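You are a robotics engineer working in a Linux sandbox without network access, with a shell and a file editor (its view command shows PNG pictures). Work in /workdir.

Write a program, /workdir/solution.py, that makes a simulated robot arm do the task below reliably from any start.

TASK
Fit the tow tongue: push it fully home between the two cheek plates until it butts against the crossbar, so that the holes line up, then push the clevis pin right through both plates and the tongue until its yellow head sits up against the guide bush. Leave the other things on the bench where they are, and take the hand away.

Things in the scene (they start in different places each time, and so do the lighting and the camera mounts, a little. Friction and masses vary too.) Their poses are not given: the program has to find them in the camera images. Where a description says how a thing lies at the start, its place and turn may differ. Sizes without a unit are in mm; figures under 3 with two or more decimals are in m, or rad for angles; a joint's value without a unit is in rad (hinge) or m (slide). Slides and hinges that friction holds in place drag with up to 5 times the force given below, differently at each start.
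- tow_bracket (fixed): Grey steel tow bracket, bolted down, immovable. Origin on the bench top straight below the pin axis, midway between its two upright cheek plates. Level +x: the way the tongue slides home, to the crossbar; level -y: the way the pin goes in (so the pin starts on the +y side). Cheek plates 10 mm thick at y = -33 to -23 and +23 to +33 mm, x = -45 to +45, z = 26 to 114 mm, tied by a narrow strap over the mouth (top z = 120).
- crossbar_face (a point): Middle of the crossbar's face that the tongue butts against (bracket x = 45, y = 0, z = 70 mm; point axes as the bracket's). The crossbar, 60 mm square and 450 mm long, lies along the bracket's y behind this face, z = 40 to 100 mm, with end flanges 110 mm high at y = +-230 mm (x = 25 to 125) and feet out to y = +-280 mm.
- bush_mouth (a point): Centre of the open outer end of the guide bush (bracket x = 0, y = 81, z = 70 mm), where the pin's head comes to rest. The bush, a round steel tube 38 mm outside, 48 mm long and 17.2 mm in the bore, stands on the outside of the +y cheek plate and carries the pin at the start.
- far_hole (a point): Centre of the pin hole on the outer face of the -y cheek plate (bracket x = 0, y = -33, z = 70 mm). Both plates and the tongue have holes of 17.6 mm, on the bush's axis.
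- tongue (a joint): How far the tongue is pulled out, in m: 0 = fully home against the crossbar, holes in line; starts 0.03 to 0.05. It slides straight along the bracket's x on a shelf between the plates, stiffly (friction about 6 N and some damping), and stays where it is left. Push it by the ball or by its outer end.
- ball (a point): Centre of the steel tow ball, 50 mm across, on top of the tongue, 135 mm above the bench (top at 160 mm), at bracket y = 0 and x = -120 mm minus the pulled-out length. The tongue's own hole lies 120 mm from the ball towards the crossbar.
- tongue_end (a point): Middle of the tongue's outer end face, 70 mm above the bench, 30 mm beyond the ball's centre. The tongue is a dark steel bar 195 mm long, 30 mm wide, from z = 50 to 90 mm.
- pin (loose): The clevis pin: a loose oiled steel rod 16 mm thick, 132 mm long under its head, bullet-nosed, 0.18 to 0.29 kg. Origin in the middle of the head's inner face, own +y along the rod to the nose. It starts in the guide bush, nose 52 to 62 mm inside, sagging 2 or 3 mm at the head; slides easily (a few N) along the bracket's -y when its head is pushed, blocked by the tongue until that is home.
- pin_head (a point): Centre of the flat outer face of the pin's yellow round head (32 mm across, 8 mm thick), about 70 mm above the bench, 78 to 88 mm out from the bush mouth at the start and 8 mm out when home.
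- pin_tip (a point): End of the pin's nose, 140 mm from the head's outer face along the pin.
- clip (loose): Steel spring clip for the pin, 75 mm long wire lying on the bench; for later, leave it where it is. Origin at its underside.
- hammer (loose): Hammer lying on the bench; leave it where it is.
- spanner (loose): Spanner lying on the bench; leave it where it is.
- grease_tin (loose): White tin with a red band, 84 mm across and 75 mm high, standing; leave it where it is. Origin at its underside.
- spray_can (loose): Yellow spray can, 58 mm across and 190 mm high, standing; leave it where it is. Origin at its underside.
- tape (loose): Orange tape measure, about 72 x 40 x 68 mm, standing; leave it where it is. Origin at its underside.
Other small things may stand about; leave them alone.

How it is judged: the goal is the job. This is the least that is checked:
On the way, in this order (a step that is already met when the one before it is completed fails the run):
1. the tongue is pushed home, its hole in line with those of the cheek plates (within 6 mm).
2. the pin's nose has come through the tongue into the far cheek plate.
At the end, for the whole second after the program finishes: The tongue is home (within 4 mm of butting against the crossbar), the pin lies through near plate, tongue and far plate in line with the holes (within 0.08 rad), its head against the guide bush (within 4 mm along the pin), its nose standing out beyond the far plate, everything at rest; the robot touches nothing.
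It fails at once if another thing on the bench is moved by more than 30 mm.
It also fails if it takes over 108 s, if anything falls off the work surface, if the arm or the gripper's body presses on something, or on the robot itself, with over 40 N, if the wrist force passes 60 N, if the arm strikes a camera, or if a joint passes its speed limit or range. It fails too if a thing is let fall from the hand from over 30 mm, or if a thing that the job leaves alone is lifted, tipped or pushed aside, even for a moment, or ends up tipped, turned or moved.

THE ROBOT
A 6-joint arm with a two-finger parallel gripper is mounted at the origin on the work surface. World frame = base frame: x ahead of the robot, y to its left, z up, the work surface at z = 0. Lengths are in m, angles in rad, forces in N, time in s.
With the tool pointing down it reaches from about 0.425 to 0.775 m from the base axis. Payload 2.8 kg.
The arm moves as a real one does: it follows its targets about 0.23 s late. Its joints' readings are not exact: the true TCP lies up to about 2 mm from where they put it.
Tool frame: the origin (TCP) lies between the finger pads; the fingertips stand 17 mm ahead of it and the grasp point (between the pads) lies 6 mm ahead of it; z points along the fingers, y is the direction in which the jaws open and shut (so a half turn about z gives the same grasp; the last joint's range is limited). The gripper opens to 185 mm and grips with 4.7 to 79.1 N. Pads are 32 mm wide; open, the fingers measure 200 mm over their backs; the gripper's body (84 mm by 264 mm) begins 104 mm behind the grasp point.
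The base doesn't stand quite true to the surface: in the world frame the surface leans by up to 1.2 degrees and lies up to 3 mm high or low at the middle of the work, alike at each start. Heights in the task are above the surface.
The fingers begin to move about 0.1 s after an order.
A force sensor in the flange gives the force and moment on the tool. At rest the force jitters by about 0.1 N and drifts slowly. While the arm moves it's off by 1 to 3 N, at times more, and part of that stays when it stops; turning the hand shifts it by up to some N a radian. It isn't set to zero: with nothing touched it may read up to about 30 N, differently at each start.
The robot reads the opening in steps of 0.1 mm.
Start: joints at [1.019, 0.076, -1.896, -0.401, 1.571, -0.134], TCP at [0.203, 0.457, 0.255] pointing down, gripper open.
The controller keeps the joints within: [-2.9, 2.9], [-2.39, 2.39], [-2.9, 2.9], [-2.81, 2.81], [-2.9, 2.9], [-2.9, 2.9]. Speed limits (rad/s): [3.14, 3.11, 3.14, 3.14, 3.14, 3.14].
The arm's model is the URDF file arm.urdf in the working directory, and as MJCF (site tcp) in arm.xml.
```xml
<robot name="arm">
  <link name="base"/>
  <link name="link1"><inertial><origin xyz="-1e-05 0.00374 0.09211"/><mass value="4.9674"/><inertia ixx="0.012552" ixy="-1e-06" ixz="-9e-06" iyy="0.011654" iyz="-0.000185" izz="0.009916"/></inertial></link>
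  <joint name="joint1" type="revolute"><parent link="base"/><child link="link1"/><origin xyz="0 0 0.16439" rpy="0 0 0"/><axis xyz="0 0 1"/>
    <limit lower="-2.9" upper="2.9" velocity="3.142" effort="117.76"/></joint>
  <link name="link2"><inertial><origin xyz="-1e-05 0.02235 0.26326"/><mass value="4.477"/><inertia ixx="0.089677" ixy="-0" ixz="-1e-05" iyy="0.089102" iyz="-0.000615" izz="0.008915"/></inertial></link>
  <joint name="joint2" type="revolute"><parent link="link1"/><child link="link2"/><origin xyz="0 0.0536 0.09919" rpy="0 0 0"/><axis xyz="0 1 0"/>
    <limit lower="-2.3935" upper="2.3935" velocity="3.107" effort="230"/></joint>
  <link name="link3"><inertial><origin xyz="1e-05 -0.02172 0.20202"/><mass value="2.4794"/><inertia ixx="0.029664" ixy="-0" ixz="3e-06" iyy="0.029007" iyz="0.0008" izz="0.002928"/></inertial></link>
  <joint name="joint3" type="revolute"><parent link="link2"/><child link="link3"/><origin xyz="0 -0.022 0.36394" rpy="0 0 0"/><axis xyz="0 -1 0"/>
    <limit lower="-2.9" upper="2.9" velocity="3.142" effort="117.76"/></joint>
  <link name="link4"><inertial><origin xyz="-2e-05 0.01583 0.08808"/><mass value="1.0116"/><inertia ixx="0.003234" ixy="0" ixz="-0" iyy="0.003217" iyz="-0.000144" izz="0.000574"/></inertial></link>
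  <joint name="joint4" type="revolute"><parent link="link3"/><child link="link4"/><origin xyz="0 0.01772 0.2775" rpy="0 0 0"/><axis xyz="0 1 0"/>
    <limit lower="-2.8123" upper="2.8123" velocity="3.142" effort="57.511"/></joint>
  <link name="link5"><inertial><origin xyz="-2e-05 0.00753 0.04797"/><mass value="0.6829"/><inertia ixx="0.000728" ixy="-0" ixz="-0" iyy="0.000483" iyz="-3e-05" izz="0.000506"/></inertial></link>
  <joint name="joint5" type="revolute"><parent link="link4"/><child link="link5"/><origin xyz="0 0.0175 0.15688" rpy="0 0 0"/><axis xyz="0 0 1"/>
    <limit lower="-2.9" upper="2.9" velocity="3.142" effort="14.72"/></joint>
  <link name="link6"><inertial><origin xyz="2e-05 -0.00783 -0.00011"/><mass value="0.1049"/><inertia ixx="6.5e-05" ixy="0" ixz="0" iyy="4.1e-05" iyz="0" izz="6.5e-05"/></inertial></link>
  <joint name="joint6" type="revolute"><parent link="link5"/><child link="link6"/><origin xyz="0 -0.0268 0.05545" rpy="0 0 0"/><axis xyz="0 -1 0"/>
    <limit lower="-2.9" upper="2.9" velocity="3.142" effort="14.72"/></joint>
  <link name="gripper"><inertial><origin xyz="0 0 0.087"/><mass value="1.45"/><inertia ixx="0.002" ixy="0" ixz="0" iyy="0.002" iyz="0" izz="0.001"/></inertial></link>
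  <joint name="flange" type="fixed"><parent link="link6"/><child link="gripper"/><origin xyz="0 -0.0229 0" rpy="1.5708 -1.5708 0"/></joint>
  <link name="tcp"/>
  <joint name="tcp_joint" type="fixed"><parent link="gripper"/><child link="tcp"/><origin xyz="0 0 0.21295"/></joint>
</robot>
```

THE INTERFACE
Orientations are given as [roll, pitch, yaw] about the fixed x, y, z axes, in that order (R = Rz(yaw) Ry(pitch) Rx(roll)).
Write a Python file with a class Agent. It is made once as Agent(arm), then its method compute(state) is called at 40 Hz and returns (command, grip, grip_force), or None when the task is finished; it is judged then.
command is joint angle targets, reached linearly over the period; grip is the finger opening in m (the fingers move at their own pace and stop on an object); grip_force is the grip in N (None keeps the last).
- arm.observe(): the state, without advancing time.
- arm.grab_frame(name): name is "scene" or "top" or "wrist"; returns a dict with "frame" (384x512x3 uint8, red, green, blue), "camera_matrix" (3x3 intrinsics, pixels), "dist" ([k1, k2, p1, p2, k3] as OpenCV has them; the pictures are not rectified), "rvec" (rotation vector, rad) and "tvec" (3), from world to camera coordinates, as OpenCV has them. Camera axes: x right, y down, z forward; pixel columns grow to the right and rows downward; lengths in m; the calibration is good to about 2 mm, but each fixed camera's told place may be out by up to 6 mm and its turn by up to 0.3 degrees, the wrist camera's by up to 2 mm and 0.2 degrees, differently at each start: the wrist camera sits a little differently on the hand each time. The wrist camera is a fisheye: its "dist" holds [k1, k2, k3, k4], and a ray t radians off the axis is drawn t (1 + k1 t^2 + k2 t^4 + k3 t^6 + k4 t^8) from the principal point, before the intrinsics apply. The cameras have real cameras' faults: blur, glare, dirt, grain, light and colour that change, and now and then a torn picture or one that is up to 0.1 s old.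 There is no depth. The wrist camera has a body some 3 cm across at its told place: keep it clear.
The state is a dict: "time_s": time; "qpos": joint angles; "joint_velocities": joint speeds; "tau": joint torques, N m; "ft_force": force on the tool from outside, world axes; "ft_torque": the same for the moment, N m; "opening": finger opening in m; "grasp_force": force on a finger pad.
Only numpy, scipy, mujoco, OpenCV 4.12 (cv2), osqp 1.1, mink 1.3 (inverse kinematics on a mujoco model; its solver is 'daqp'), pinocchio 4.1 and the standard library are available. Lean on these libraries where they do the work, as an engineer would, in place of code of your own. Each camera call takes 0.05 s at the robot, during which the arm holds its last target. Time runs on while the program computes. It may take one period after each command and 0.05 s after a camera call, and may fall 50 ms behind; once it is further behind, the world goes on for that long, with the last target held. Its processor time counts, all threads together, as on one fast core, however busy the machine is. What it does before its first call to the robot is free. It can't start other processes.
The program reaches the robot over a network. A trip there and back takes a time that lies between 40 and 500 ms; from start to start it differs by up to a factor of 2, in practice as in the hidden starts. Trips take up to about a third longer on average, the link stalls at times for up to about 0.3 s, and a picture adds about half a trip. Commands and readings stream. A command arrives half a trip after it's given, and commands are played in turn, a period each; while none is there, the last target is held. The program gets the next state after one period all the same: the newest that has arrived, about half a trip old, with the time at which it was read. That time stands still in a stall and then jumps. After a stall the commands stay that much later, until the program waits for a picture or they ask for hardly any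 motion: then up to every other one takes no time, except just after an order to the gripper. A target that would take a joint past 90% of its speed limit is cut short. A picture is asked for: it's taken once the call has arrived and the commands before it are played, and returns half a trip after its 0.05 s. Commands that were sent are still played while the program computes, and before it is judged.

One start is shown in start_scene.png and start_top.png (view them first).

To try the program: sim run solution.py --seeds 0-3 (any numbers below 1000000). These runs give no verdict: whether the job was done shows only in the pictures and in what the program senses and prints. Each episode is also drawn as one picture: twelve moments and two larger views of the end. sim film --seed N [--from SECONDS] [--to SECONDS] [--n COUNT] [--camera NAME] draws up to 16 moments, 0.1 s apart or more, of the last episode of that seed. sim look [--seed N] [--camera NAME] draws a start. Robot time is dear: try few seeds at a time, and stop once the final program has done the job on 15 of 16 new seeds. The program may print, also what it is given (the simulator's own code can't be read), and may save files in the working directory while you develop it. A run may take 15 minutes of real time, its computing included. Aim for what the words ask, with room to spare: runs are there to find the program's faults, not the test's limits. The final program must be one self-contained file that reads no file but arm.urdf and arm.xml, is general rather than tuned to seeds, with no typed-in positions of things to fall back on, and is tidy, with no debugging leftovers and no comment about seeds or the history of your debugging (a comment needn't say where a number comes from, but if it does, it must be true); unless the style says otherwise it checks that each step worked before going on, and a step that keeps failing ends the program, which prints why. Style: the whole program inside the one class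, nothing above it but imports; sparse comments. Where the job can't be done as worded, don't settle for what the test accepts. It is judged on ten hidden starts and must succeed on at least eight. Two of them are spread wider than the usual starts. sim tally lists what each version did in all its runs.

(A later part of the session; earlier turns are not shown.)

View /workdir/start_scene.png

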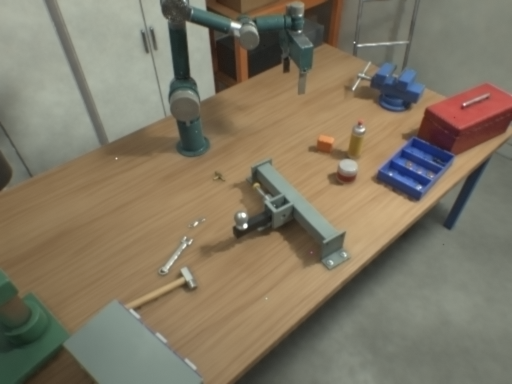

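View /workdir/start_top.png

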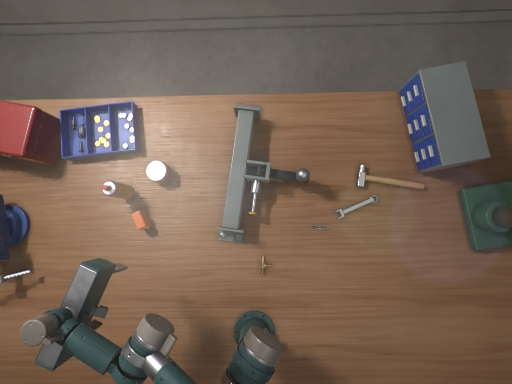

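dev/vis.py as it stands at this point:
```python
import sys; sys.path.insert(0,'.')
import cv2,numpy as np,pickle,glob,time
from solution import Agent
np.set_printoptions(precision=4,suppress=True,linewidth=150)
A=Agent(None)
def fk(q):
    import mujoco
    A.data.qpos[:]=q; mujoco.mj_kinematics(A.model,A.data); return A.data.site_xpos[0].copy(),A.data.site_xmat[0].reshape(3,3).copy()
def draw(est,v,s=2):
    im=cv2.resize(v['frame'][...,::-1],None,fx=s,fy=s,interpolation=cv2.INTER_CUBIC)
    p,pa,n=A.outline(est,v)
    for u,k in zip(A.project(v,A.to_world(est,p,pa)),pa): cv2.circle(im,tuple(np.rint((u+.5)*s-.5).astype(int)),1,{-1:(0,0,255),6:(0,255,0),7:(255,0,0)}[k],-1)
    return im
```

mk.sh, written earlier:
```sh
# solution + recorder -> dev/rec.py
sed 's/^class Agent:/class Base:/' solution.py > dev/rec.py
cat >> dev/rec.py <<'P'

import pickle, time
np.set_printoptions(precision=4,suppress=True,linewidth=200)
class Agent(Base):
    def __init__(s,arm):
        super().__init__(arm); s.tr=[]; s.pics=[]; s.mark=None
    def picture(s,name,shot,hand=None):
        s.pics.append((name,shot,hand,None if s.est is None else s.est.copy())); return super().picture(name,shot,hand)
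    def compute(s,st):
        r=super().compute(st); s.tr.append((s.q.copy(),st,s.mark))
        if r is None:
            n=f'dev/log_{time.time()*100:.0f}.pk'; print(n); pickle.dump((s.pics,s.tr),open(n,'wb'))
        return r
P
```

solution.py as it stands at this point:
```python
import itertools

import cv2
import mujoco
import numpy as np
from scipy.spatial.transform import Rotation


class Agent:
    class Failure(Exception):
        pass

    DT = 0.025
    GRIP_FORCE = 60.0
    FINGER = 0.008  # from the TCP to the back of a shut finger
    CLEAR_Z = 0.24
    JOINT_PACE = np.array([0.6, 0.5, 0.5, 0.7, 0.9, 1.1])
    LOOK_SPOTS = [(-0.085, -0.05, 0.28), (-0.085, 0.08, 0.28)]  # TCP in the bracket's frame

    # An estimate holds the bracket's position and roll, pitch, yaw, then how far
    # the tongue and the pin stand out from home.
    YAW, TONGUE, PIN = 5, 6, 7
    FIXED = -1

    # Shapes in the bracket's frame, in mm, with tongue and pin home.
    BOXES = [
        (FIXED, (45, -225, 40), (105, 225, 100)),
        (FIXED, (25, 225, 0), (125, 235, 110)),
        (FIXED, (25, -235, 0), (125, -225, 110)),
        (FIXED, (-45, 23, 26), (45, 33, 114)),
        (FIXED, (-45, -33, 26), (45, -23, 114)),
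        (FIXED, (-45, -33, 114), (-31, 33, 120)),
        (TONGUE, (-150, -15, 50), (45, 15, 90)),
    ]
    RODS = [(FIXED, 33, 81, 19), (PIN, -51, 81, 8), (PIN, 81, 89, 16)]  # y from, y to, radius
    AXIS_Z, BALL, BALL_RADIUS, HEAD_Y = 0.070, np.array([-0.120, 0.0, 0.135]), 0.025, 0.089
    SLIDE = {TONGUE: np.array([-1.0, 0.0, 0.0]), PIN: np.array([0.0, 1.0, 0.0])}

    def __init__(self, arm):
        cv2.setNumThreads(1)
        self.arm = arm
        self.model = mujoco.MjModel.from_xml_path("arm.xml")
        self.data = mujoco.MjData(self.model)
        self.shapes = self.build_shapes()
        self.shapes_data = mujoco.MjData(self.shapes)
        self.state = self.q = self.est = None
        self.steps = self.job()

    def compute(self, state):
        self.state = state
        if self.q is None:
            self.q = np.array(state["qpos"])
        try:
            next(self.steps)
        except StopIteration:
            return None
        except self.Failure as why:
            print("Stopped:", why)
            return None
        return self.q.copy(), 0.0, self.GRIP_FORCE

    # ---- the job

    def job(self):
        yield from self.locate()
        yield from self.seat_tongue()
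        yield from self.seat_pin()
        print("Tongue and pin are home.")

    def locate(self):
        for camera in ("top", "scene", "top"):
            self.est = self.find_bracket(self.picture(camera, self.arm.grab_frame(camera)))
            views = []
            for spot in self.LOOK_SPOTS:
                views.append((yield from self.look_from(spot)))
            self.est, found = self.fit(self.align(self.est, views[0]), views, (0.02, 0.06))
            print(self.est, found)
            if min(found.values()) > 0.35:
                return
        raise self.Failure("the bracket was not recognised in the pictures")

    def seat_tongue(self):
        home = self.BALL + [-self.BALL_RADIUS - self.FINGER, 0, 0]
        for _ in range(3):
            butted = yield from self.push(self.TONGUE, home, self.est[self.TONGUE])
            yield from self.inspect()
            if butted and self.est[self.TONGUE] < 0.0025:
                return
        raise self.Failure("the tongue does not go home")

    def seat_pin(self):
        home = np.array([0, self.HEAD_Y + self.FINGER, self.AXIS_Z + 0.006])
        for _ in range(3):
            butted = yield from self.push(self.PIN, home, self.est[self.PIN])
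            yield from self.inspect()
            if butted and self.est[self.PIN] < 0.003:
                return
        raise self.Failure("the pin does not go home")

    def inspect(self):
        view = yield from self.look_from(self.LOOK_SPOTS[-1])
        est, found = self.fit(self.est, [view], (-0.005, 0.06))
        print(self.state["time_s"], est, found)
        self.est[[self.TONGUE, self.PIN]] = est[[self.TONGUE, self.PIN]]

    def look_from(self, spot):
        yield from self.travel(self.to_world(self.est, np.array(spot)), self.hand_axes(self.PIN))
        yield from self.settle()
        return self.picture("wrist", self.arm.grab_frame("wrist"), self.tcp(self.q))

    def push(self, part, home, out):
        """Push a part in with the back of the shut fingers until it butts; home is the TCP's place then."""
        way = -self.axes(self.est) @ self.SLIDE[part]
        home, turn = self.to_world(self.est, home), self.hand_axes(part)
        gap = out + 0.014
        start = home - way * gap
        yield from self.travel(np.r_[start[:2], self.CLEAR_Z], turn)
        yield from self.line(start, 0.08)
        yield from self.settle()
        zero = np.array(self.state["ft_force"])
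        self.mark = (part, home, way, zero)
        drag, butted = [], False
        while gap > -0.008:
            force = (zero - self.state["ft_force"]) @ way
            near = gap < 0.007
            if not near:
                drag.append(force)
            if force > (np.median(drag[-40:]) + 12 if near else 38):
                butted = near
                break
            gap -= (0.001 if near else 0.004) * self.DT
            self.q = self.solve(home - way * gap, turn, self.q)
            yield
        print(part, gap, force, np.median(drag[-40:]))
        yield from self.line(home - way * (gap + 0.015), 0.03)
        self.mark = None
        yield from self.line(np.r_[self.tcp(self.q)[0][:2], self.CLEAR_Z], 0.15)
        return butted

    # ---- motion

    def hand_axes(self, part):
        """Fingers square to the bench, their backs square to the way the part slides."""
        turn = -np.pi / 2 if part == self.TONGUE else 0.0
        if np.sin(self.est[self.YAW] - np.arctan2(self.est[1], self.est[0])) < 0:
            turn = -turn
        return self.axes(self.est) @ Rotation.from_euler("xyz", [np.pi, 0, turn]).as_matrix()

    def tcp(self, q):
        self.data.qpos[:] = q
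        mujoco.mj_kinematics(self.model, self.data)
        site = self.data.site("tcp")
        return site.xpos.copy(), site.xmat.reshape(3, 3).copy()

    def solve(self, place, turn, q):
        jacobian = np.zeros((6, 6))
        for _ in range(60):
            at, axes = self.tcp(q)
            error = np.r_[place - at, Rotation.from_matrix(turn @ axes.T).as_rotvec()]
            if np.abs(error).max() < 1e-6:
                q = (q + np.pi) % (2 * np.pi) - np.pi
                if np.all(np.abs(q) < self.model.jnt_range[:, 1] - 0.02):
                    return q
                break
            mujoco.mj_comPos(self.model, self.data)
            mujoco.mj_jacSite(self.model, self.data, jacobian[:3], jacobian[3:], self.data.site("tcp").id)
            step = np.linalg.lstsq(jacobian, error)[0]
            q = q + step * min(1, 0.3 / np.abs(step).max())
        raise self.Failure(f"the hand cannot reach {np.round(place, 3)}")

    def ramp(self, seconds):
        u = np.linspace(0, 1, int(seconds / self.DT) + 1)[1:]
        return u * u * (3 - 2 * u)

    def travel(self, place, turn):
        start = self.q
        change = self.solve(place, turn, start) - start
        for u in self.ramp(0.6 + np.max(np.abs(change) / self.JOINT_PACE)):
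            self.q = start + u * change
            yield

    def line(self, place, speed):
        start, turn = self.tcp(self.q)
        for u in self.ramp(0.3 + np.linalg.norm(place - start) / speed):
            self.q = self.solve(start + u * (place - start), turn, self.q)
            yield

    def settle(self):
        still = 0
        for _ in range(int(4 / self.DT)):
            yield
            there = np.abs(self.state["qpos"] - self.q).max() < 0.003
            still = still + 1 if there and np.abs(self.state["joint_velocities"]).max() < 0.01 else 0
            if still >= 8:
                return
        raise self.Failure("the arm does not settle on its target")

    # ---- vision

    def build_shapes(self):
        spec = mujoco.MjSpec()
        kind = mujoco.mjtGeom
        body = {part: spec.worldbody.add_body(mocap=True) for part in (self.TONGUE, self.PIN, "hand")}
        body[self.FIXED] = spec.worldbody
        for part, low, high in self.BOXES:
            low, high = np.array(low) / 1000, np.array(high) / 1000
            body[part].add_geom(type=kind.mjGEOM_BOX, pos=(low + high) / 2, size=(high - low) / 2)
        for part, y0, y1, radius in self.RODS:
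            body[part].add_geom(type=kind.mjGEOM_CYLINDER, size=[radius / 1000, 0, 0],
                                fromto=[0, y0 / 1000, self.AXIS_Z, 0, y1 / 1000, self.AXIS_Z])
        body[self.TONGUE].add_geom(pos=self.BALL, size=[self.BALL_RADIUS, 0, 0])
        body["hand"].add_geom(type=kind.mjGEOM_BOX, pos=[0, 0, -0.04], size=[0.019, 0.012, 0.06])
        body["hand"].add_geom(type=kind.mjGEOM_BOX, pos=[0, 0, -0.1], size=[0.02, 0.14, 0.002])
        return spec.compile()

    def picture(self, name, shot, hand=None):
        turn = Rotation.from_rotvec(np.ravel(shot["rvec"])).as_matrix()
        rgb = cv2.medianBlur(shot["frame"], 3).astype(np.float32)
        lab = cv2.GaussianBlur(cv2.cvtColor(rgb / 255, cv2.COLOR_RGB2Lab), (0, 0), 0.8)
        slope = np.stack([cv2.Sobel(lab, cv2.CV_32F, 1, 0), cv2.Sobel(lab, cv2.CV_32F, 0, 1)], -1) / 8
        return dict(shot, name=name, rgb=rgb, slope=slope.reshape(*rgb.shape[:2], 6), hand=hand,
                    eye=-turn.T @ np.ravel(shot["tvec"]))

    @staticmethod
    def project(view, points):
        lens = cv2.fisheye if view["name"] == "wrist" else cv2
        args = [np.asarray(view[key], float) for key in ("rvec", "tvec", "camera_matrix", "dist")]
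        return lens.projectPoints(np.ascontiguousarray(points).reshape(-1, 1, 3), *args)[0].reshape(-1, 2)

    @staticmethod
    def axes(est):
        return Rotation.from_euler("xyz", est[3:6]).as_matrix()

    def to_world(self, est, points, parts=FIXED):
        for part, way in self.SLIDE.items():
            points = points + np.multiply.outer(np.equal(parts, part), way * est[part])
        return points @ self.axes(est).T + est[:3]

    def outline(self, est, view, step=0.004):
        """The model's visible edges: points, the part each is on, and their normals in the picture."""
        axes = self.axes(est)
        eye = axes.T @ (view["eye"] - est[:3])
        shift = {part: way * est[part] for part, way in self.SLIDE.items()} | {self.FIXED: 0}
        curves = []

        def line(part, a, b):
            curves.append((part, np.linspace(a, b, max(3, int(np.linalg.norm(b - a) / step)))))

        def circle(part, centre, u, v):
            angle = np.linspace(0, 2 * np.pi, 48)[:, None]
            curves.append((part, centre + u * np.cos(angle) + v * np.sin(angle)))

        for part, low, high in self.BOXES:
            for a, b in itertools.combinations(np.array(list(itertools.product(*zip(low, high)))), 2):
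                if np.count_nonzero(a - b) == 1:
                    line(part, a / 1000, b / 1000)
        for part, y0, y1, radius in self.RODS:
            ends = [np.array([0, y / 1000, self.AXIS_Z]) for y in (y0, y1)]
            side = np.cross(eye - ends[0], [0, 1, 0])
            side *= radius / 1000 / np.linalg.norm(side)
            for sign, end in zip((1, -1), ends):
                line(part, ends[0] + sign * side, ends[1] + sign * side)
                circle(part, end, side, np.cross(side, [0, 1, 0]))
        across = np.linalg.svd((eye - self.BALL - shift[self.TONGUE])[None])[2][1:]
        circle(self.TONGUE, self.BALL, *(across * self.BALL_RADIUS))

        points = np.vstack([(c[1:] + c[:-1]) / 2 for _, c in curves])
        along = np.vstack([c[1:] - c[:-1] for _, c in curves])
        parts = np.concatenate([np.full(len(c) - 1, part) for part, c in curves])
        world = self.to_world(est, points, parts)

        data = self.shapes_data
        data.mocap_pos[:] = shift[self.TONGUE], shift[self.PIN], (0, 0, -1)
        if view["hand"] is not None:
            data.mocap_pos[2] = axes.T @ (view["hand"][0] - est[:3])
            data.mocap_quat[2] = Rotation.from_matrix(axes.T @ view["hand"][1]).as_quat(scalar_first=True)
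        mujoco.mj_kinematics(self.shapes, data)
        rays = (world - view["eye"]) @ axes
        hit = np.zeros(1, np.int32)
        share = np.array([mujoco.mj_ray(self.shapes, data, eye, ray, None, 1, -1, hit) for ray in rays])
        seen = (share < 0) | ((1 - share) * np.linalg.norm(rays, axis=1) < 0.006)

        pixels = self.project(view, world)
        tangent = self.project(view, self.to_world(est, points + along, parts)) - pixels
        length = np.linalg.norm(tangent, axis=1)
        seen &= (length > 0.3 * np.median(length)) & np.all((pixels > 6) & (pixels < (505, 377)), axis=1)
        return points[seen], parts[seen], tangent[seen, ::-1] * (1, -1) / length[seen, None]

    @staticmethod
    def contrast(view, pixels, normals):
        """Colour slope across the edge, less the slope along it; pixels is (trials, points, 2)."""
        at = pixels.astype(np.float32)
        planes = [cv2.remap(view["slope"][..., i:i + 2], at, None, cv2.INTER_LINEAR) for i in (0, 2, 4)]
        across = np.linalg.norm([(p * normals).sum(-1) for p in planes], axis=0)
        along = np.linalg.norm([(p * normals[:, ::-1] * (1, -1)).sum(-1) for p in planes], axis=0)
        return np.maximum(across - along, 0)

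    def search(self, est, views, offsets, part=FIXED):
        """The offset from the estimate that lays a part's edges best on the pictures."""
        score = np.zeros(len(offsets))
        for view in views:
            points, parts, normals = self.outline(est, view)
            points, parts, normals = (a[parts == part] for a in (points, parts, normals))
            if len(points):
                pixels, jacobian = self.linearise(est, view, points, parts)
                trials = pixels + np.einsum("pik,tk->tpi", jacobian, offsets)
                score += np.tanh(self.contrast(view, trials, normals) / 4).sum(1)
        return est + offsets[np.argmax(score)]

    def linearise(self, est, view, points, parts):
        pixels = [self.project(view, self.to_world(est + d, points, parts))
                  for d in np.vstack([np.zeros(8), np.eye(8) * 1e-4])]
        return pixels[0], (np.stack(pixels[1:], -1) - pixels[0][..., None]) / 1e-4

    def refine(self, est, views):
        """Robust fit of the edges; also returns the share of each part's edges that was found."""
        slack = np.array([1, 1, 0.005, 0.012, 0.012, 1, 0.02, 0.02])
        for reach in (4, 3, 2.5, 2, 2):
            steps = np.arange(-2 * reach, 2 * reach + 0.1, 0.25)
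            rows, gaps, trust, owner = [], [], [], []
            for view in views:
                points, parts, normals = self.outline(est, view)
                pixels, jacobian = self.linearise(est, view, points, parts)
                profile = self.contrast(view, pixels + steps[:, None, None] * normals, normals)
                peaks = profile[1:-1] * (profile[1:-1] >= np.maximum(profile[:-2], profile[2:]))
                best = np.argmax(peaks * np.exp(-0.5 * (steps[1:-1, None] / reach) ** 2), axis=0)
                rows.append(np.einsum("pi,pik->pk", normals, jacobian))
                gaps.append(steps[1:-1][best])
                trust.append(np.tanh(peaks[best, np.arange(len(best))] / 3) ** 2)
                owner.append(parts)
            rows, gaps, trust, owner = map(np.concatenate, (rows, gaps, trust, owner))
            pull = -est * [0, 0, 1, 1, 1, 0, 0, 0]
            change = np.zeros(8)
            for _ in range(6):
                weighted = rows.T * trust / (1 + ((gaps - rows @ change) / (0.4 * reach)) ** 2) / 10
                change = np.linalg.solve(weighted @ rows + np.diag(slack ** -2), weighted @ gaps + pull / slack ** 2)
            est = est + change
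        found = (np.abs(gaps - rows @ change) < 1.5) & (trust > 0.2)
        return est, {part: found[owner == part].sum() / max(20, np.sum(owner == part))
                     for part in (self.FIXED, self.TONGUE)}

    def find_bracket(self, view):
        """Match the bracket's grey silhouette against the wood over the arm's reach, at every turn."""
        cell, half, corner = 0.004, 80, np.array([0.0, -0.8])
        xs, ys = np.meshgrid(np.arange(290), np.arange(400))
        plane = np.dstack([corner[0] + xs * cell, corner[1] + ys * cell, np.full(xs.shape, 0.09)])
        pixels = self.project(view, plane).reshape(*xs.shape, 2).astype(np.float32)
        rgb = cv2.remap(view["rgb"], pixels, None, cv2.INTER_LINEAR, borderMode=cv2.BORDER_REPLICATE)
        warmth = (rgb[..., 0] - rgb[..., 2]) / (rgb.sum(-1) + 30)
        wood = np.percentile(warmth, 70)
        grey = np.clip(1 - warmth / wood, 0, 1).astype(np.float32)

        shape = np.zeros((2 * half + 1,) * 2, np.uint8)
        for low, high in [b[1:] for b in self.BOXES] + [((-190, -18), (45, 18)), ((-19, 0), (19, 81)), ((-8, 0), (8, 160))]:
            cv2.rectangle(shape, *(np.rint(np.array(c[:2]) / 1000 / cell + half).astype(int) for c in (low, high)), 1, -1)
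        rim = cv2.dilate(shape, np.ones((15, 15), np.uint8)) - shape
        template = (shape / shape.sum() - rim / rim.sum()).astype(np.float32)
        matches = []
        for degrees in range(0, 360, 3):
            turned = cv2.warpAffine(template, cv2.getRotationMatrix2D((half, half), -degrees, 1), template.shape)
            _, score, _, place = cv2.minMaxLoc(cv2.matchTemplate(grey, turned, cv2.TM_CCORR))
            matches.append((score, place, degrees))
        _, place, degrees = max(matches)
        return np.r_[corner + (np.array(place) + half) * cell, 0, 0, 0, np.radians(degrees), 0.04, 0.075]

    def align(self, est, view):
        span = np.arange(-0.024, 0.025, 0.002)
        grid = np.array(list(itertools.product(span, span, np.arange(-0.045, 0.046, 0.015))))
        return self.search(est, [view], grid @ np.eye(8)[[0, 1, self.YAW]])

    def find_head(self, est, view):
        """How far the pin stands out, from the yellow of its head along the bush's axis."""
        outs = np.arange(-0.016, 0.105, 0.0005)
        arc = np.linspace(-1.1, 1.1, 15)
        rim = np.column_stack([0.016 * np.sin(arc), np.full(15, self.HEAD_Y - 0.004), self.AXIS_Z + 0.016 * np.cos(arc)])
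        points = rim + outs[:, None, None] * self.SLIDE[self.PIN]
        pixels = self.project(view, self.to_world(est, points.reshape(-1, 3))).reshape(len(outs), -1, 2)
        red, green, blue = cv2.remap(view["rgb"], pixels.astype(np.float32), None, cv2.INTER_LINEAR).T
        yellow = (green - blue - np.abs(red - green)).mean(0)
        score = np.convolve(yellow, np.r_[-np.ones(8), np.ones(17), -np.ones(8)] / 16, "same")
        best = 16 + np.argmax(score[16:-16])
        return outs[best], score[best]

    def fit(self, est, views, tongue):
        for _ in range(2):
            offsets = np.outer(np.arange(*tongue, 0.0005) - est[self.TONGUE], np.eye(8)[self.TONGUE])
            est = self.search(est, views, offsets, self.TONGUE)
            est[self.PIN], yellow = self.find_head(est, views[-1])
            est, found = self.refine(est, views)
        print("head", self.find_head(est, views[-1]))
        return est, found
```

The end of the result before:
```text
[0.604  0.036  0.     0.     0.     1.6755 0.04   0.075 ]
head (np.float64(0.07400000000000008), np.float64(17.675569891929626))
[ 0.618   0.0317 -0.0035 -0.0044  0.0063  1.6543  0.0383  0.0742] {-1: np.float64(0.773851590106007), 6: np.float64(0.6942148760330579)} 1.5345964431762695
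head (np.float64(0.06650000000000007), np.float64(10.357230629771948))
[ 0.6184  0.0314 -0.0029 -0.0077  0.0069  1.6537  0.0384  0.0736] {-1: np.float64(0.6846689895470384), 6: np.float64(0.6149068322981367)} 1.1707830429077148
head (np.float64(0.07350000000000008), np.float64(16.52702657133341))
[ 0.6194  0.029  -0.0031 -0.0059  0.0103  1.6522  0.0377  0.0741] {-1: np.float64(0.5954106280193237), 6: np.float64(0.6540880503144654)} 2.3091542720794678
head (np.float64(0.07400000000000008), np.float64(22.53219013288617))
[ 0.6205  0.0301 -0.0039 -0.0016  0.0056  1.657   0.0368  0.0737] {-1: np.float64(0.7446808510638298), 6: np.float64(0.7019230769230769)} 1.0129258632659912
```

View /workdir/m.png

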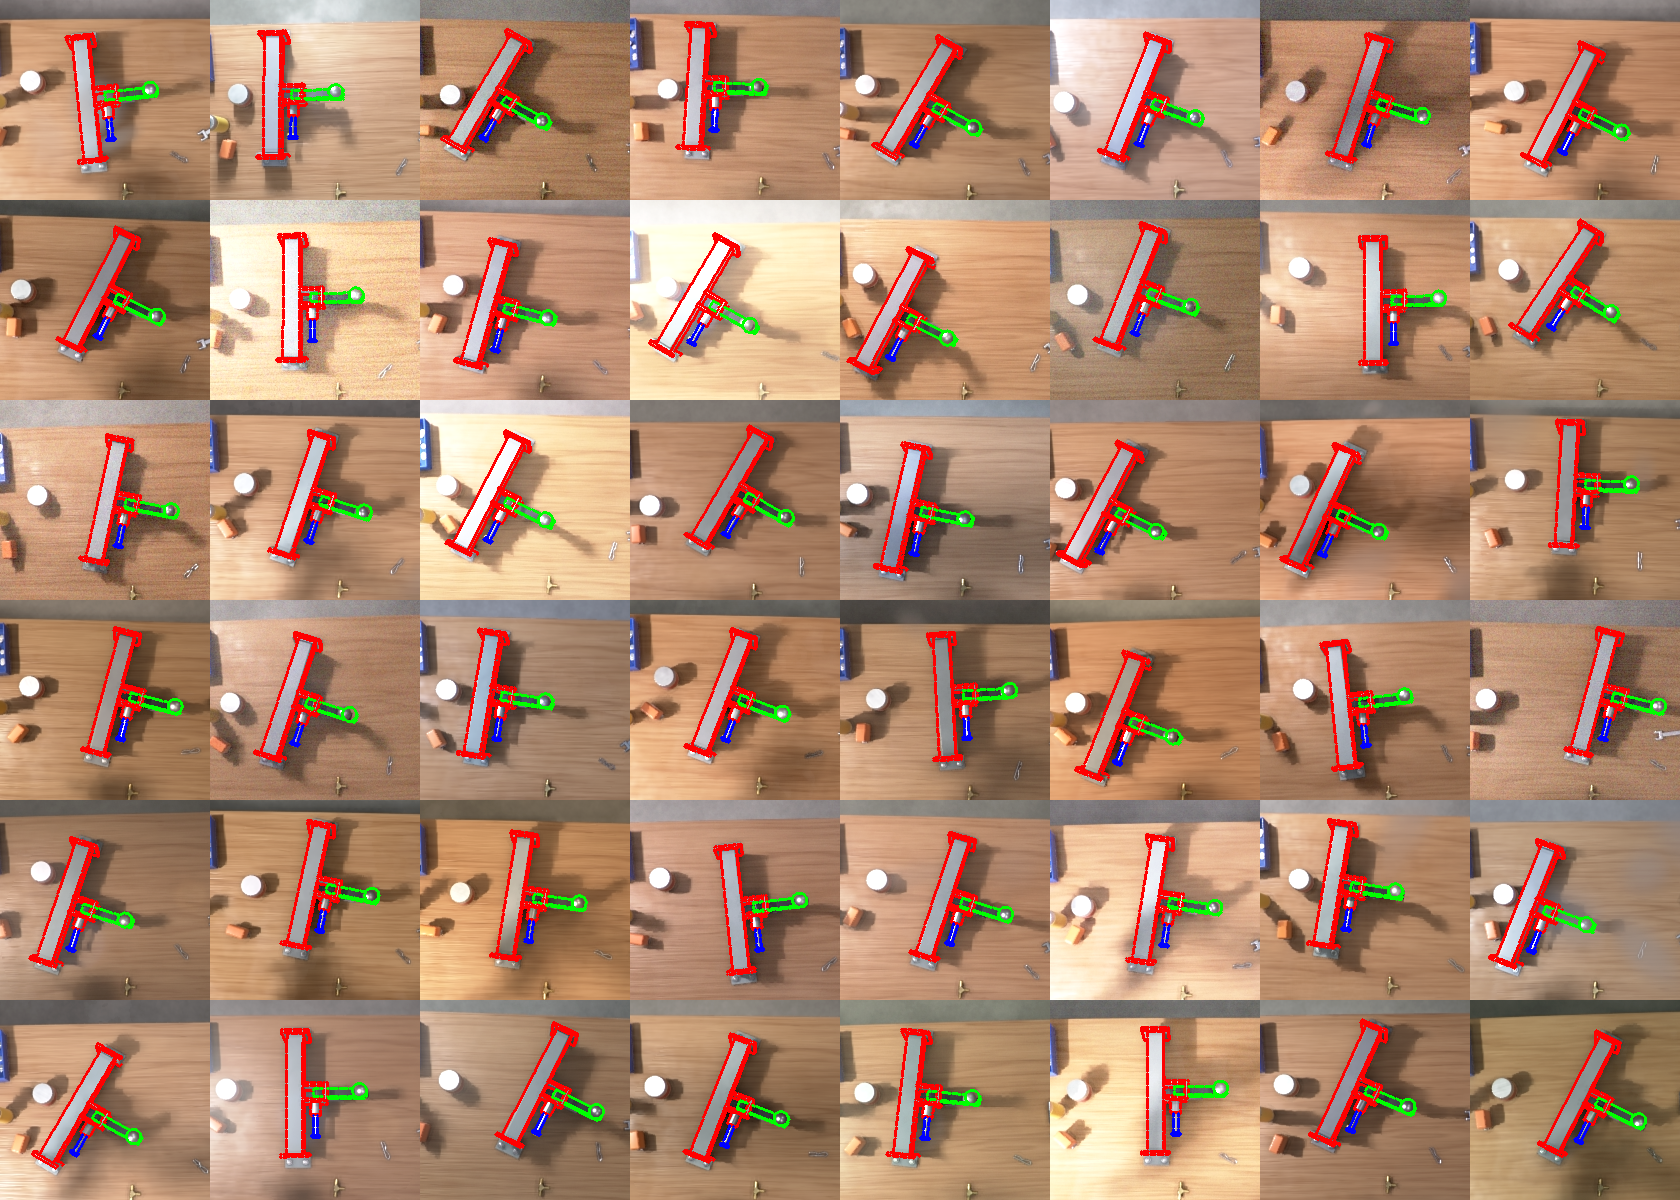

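```bash
cd /workdir; cat > dev/tr.py <<'E'
from vis import *
import itertools
def plot(fn):
    pics,tr=pickle.load(open(fn,'rb')); out=[]
    for k,g in itertools.groupby(tr,key=lambda r:id(r[2])):
        g=list(g)
        if g[0][2] is None: continue
        part,home,way,zero=g[0][2][:4]; side=np.cross([0,0,1],way)
        out.append(np.array([[st['time_s'],(home-fk(q)[0])@way*1e3,(home-fk(st['qpos'])[0])@way*1e3,*(np.array([way,side,[0,0,1]])@(zero-st['ft_force'])),st['opening']*1e3,(fk(st['qpos'])[0]-home)[2]*1e3] for q,st,_ in g]))
    return out
if __name__=='__main__':
    np.set_printoptions(precision=2)
    for a in plot(sys.argv[1]): print(a[::int(sys.argv[2])])
E
bash dev/mk.sh; sim run dev/rec.py --seeds 0; python dev/tr.py $(ls dev/log_* | tail -1) 12
```

```text
seed 0: stopped at 108.01 s: out of time (108.01 s, 1.87 s of it while the program computed)
  peaks (forces smoothed over 0.04 s; joint_speed as a share of its limit): {'wrist_N': 24.99, 'joint_speed': 0.36}
  printed:
    head (np.float64(0.07350000000000008), np.float64(16.306367956101894))
    [ 0.6195  0.0291 -0.003  -0.0083  0.0125  1.6529  0.0378  0.0739] {-1: np.float64(0.6157049375371803), 6: np.float64(0.6758409785932722)}
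    6 -0.008002269822744117 22.342161315191262 12.31320934763403
    head (np.float64(0.07400000000000008), np.float64(15.997021447867155))
    45.9083 [ 0.6193  0.0291 -0.003  -0.0062  0.01    1.653   0.0006  0.074 ] {-1: np.float64(0.649643705463183), 6: np.float64(0.5555555555555556)}
    6 -0.0032364132857546388 12.399062854039453 0.350659796764649
    head (np.float64(0.07400000000000008), np.float64(14.505310244858265))
    68.5333 [ 0.6194  0.029  -0.0028 -0.0058  0.0094  1.6532  0.0004  0.0738] {-1: np.float64(0.66270783847981), 6: np.float64(0.5030674846625767)}
    7 -0.0018386625558450037 12.913419202322354 0.5278624792974684
seed 0 drawn, picture: /workdir/pics/film_2_0.png
1 run
ls: cannot access 'dev/log_*': No such file or directory
Traceback (most recent call last):
  File "/workdir/dev/tr.py", line 13, in <module>
    for a in plot(sys.argv[1]): print(a[::int(sys.argv[2])])
             ~~~~^^^^^^^^^^^^^
  File "/workdir/dev/tr.py", line 4, in plot
    pics,tr=pickle.load(open(fn,'rb')); out=[]
                        ~~~~^^^^^^^^^
FileNotFoundError: [Errno 2] No such file or directory: '12'
```

View /workdir/pics/film_2_0.png

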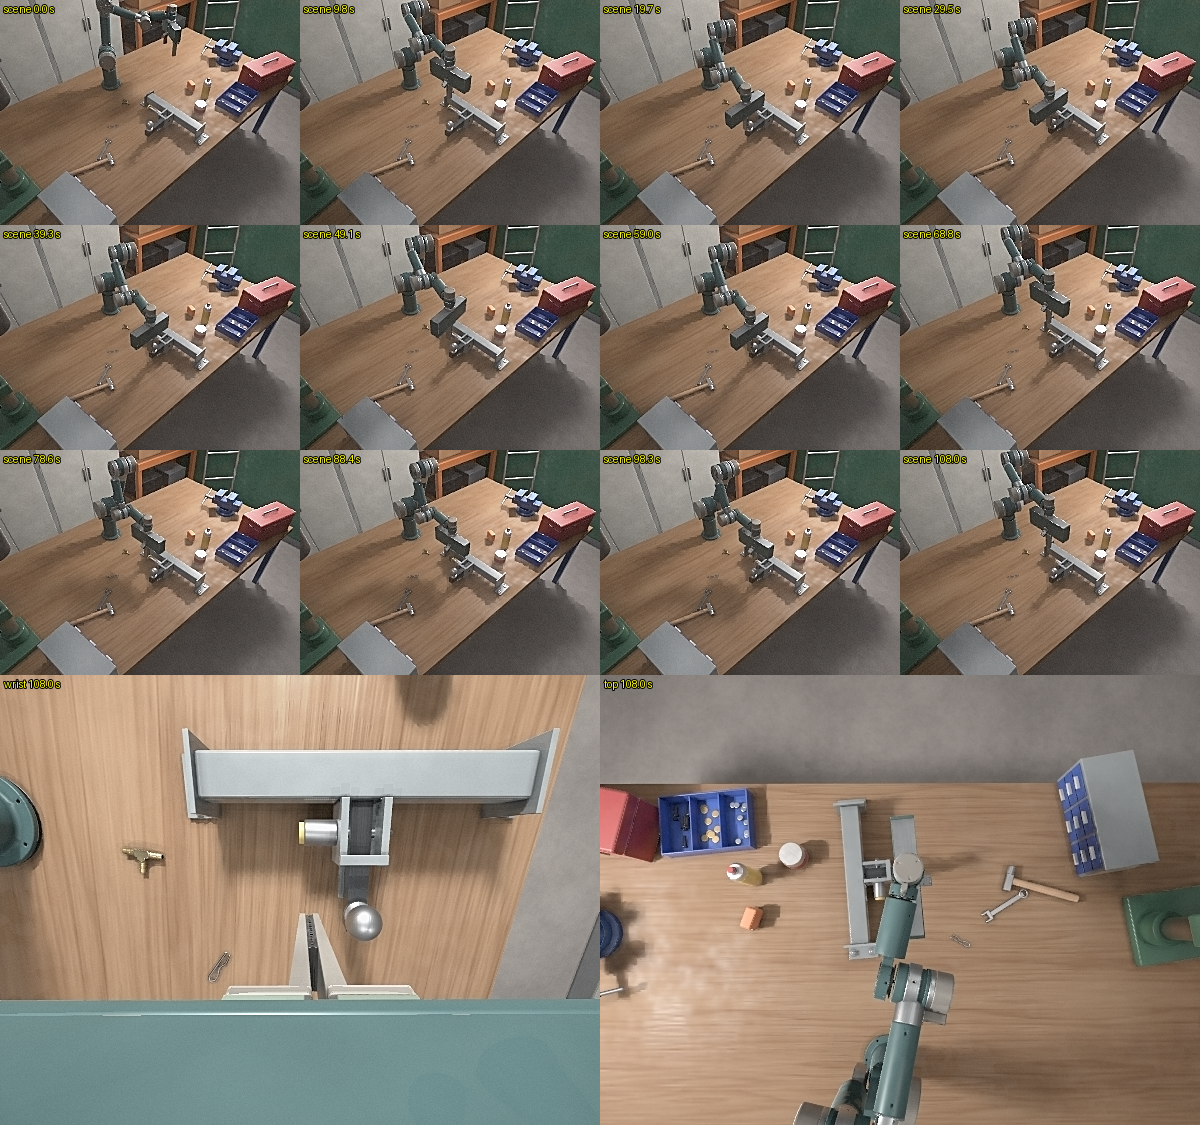

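```bash
cd /workdir; python - <<'E'
s=open('solution.py').read()
a=s.index("        drag, butted = [], False"); b=s.index("        print(part, gap")
s=s[:a]+'''        drag, butted = [], False
        while gap > -0.025:
            force = (zero - self.state["ft_force"]) @ way
            left = (home - self.tcp(self.state["qpos"])[0]) @ way
            near = left < 0.010
            if not near:
                drag.append(force)
            if force > (np.median(drag[-30:]) + 12 if near else 38):
                butted = near
                break
            gap -= (0.002 if near else 0.006) * self.DT
            self.q = self.solve(home - way * gap, turn, self.q)
            yield
'''+s[b:]
s=s.replace("home - way * (gap + 0.015), 0.03","home - way * (left + 0.012), 0.03")
open('solution.py','w').write(s)
E
sed -i 's/if r is None:/if r is None or (st["time_s"]>105 and len(s.tr)%40==0):/' dev/mk.sh
bash dev/mk.sh; sim run dev/rec.py --seeds 7; python dev/tr.py $(ls dev/log_* | tail -1) 10
```

```text
seed 7: ran (61.13 s, 2.02 s of it while the program computed)
  peaks (forces smoothed over 0.04 s; joint_speed as a share of its limit): {'wrist_N': 32.03, 'joint_speed': 0.35}
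  printed:
    head (np.float64(0.06950000000000008), np.float64(27.516569331288338))
    [ 0.555   0.0415 -0.0033 -0.0087  0.0153  1.158   0.0374  0.0696] {-1: np.float64(0.6369012418687168), 6: np.float64(0.6978851963746223)}
    6 -0.006036966611722315 24.27279241297781 11.94460353902586
    head (np.float64(0.06850000000000007), np.float64(27.712333112955093))
    31.925 [ 0.5542  0.0416 -0.0015 -0.0055  0.0141  1.1585  0.0005  0.0694] {-1: np.float64(0.6480380499405469), 6: np.float64(0.5493827160493827)}
    7 -0.003101732197312534 12.741348134139496 0.6115399341759378
    head (np.float64(1.3877787807814457e-17), np.float64(40.129683807492256))
    58.6417 [ 0.5544  0.0416 -0.0015 -0.0059  0.0134  1.1569  0.0003  0.0004] {-1: np.float64(0.65906362545018), 6: np.float64(0.5061728395061729)}
    Tongue and pin are home.
    dev/log_179921529438.pk
seed 7 drawn, picture: /workdir/pics/film_3_7.png
1 run
[[ 14.69  51.26  51.49   0.     0.     0.     0.52   0.89]
 [ 14.91  49.76  51.49  -0.06   0.2   -0.35   0.52   0.82]
 [ 15.17  48.26  51.48  -0.14   0.12  -0.04   0.52   0.8 ]
 [ 15.35  46.76  51.48   0.09   0.25  -0.02   0.52   0.75]
 [ 15.68  45.26  51.16  -0.09   0.06  -0.08   0.52   0.51]
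 [ 15.9   43.76  48.84  -0.52   0.01  -0.06   0.52   0.32]
 [ 16.16  42.26  46.72  -0.2   -0.13  -0.12   0.52   0.09]
 [ 16.43  40.76  45.05  -0.1    0.54   0.08   0.52  -0.04]
 [ 16.67  39.26  43.61  -0.24   0.16   0.29   0.52   0.75]
 [ 16.94  37.76  42.14   0.09  -0.02   0.27   0.52   0.93]
 [ 17.18  36.26  40.8    0.06   0.1    0.1    0.52   0.71]
 [ 17.43  34.76  39.29   0.04   0.21   0.18   0.52   0.63]
 [ 17.68  33.26  38.6    5.61  -1.19  -1.34   0.52   0.59]
 [ 17.93  31.76  38.53   9.62  -3.54  -3.22   0.39   0.59]
 [ 18.1   30.26  38.38  12.15  -4.8   -4.64   0.39   0.59]
 [ 18.43  28.76  36.48  12.24  -4.97  -5.09   0.39   0.57]
 [ 18.69  27.26  34.92  12.09  -4.95  -4.78   0.39   0.56]
 [ 18.88  25.76  33.77  11.84  -4.68  -5.05   0.39   0.56]
 [ 19.18  24.26  31.96  12.24  -3.95  -4.13   0.39   0.54]
 [ 19.44  22.76  30.4   12.16  -4.25  -4.36   0.39   0.53]
 [ 19.68  21.26  28.99  11.69  -5.03  -4.73   0.39   0.52]
 [ 19.93  19.76  27.44  12.09  -4.52  -4.86   0.39   0.5 ]
 [ 20.15  18.26  26.13  11.61  -4.41  -4.94   0.39   0.49]
 [ 20.38  16.76  24.72  12.12  -4.36  -4.94   0.39   0.48]
 [ 20.67  15.26  23.04  12.02  -4.37  -5.35   0.39   0.46]
 [ 20.91  13.76  21.65  11.86  -4.35  -5.06   0.39   0.46]
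 [ 21.19  12.26  19.95  12.38  -4.36  -5.43   0.39   0.44]
 [ 21.43  10.76  18.49  12.28  -3.95  -5.06   0.39   0.43]
 [ 21.68   9.26  16.98  11.99  -4.23  -5.53   0.39   0.42]
 [ 21.94   7.76  15.43  11.84  -4.16  -5.11   0.39   0.4 ]
 [ 22.18   6.26  13.97  12.12  -4.19  -5.01   0.39   0.38]
 [ 22.43   4.76  12.51  12.14  -3.43  -5.37   0.39   0.38]
 [ 22.69   3.26  10.94  11.65  -3.5   -5.01   0.39   0.36]
 [ 22.93   2.06   9.49  12.31  -3.99  -5.68   0.39   0.35]
 [ 23.18   1.56   8.04  11.88  -3.92  -5.46   0.39   0.34]
 [ 23.44   1.06   6.43  12.33  -4.09  -5.06   0.39   0.32]
 [ 23.68   0.56   5.18  11.88  -3.79  -5.37   0.39   0.31]
 [ 23.88   0.06   4.6   11.84  -3.64  -4.92   0.39   0.31]
 [ 24.19  -0.44   3.98  11.92  -3.59  -5.19   0.39   0.3 ]
 [ 24.44  -0.94   3.59  12.13  -4.12  -5.46   0.39   0.3 ]
 [ 24.67  -1.44   3.12  12.26  -4.16  -5.51   0.39   0.29]
 [ 24.9   -1.94   2.55  12.19  -3.73  -5.5    0.39   0.29]
 [ 25.08  -2.44   2.4   12.91  -3.75  -5.78   0.39   0.27]
 [ 25.43  -2.94   2.38  14.92  -4.84  -7.14   0.39   0.25]
 [ 25.68  -3.44   2.36  16.5   -5.07  -7.53   0.39   0.23]
 [ 25.91  -3.94   2.35  17.83  -5.7   -7.95   0.39   0.22]
 [ 26.18  -4.44   2.32  19.57  -6.8   -8.89   0.39   0.21]
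 [ 26.43  -4.94   2.31  20.91  -7.57  -9.64   0.39   0.19]
 [ 26.69  -5.44   2.29  22.4   -8.35 -10.18   0.39   0.17]
 [ 26.88  -5.94   2.28  23.63  -8.16 -10.11   0.39   0.16]
 [ 27.18  -3.82   2.26  25.43  -9.17 -11.34   0.39   0.14]
 [ 27.42   2.95   2.25  26.58  -9.23 -11.32   0.39   0.13]
 [ 27.69  10.34   2.24  27.66 -10.23 -12.51   0.39   0.12]
 [ 27.94  14.24   2.26  25.99  -9.08 -10.61   0.39   0.12]]
[[ 37.45  83.25  83.26   0.     0.     0.     0.52  -0.64]
 [ 37.72  81.75  83.43  -0.23  -0.19   0.31   0.52  -0.7 ]
 [ 37.97  80.25  83.45  -0.18  -0.05   0.29   0.52  -0.71]
 [ 38.16  78.75  83.51  -0.15   0.04   0.28   0.52  -0.84]
 [ 38.41  77.25  83.7    0.18   0.01   0.12   0.52  -1.31]
 [ 38.65  75.75  81.02  -0.24  -0.35   0.1    0.52  -0.73]
 [ 38.9   74.25  78.98   0.11  -0.21   0.23   0.52  -0.68]
 [ 39.15  72.75  77.57   0.05  -0.53   0.1    0.52  -0.67]
 [ 39.43  71.25  75.9    0.16  -0.2    0.31   0.52  -0.66]
 [ 39.66  69.75  74.56   0.47   0.1    0.04   0.52  -0.65]
 [ 39.94  68.25  72.86   0.49  -0.06   0.18   0.52  -0.63]
 [ 40.17  66.75  71.47   0.41  -0.45   0.19   0.52  -0.62]
 [ 40.46  65.25  70.02   1.85   0.07  -0.14   0.52  -0.71]
 [ 40.7   63.75  68.46   1.33  -0.04  -0.34   0.52  -0.61]
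 [ 40.93  62.25  67.03   1.26  -0.16  -0.08   0.52  -0.58]
 [ 41.22  60.75  65.31   1.29   0.16  -0.49   0.52  -0.56]
 [ 41.38  59.25  64.36   1.37   0.07  -0.43   0.52  -0.55]
 [ 41.69  57.75  62.47   1.48  -0.12  -0.13   0.52  -0.54]
 [ 41.94  56.25  60.97   1.31  -0.12   0.25   0.52  -0.53]
 [ 42.21  54.75  59.37   1.14  -0.03   0.05   0.52  -0.52]
 [ 42.4   53.25  58.22   1.37   0.12   0.13   0.52  -0.51]
 [ 42.72  51.75  56.34   1.31  -0.01   0.03   0.52  -0.5 ]
 [ 42.93  50.25  55.     0.94   0.06   0.22   0.52  -0.46]
 [ 43.22  48.75  53.31   1.16  -0.44   0.03   0.52  -0.46]
 [ 43.36  47.25  52.47   1.33  -0.22   0.08   0.52  -0.45]
 [ 43.68  45.75  50.52   1.16  -0.53   0.83   0.52  -0.44]
 [ 43.91  44.25  49.41   0.82   0.02   0.2    0.52  -0.42]
 [ 44.19  42.75  48.19   0.66  -0.37   0.15   0.52  -0.42]
 [ 44.45  41.25  46.67   0.61   0.02  -0.03   0.52  -0.4 ]
 [ 44.72  39.75  45.07   0.82  -0.06   0.63   0.52  -0.39]
 [ 44.97  38.25  43.57   0.94   0.1    0.31   0.52  -0.38]
 [ 45.11  36.75  42.72   0.77   0.08   0.22   0.52  -0.37]
 [ 45.47  35.25  40.57   0.85   0.18  -0.07   0.52  -0.35]
 [ 45.7   33.75  39.17   0.45  -0.     0.21   0.52  -0.34]
 [ 45.87  32.25  38.17   0.6   -0.01   0.22   0.52  -0.33]
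 [ 46.19  30.75  36.22   0.88  -0.25   0.08   0.52  -0.31]
 [ 46.43  29.25  34.77   0.76   0.06  -0.01   0.52  -0.3 ]
 [ 46.69  27.75  33.22   0.76   0.07   0.36   0.52  -0.29]
 [ 46.97  26.25  31.58   0.79   0.16   0.56   0.52  -0.28]
 [ 47.2   24.75  30.17   0.79  -0.23   0.13   0.52  -0.26]
 [ 47.46  23.25  28.62   0.58   0.04   0.1    0.52  -0.25]
 [ 47.7   21.75  27.17   0.38  -0.22   0.34   0.52  -0.24]
 [ 47.97  20.25  25.57   0.87  -0.13  -0.01   0.52  -0.22]
 [ 48.19  18.75  24.22   1.21  -0.43   0.23   0.52  -0.21]
 [ 48.45  17.25  22.67   0.77  -0.28   0.46   0.52  -0.2 ]
 [ 48.72  15.75  21.07   0.59  -0.43   0.13   0.52  -0.19]
 [ 48.96  14.25  19.62   0.72  -0.05   0.13   0.52  -0.17]
 [ 49.22  12.75  18.07   0.67  -0.26   0.43   0.52  -0.16]
 [ 49.47  11.25  16.57   0.63  -0.15  -0.08   0.52  -0.15]
 [ 49.7    9.75  15.17   0.52  -0.05   0.28   0.52  -0.13]
 [ 49.97   8.25  13.57   0.93  -0.07   0.13   0.52  -0.12]
 [ 50.21   6.75  12.12   0.42   0.02  -0.05   0.52  -0.11]
 [ 50.46   5.25  10.62   0.61  -0.21  -0.21   0.52  -0.09]
 [ 50.71   4.25   9.12   1.01  -0.25  -0.13   0.52  -0.08]
 [ 50.97   3.75   7.57   0.92  -0.02   0.29   0.52  -0.07]
 [ 51.16   3.25   6.42   0.66  -0.03  -0.1    0.52  -0.06]
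 [ 51.46   2.75   4.66   0.87  -0.09   0.35   0.52  -0.04]
 [ 51.67   2.25   3.8    0.55  -0.21  -0.19   0.52  -0.03]
 [ 51.89   1.75   3.31   0.86  -0.49  -0.01   0.52  -0.03]
 [ 52.22   1.25   2.58   0.71  -0.19   0.4    0.52  -0.02]
 [ 52.46   0.75   2.06   0.73   0.18   0.31   0.52  -0.02]
 [ 52.72   0.25   1.55   0.77  -0.17   0.4    0.52  -0.01]
 [ 52.95  -0.25   1.1    0.84  -0.09   0.53   0.52  -0.01]
 [ 53.2   -0.75   0.66   1.05  -0.45   0.42   0.52  -0.  ]
 [ 53.45  -1.25   0.2    2.6    0.09  -0.34   0.52  -0.08]
 [ 53.72  -1.75   0.13   7.05   0.39  -3.08   0.39  -0.3 ]
 [ 53.95  -2.25   0.11   9.62   0.44  -4.75   0.39  -0.51]
 [ 54.17  -2.75   0.1   11.87   0.44  -6.07   0.39  -0.67]
 [ 54.37  -2.73   0.1   12.84   1.4   -6.1    0.39  -0.86]
 [ 54.68   2.39   0.09  16.04   1.93  -8.33   0.39  -1.1 ]
 [ 54.94   9.17   0.09  19.67   2.11 -10.02   0.39  -1.39]]
```

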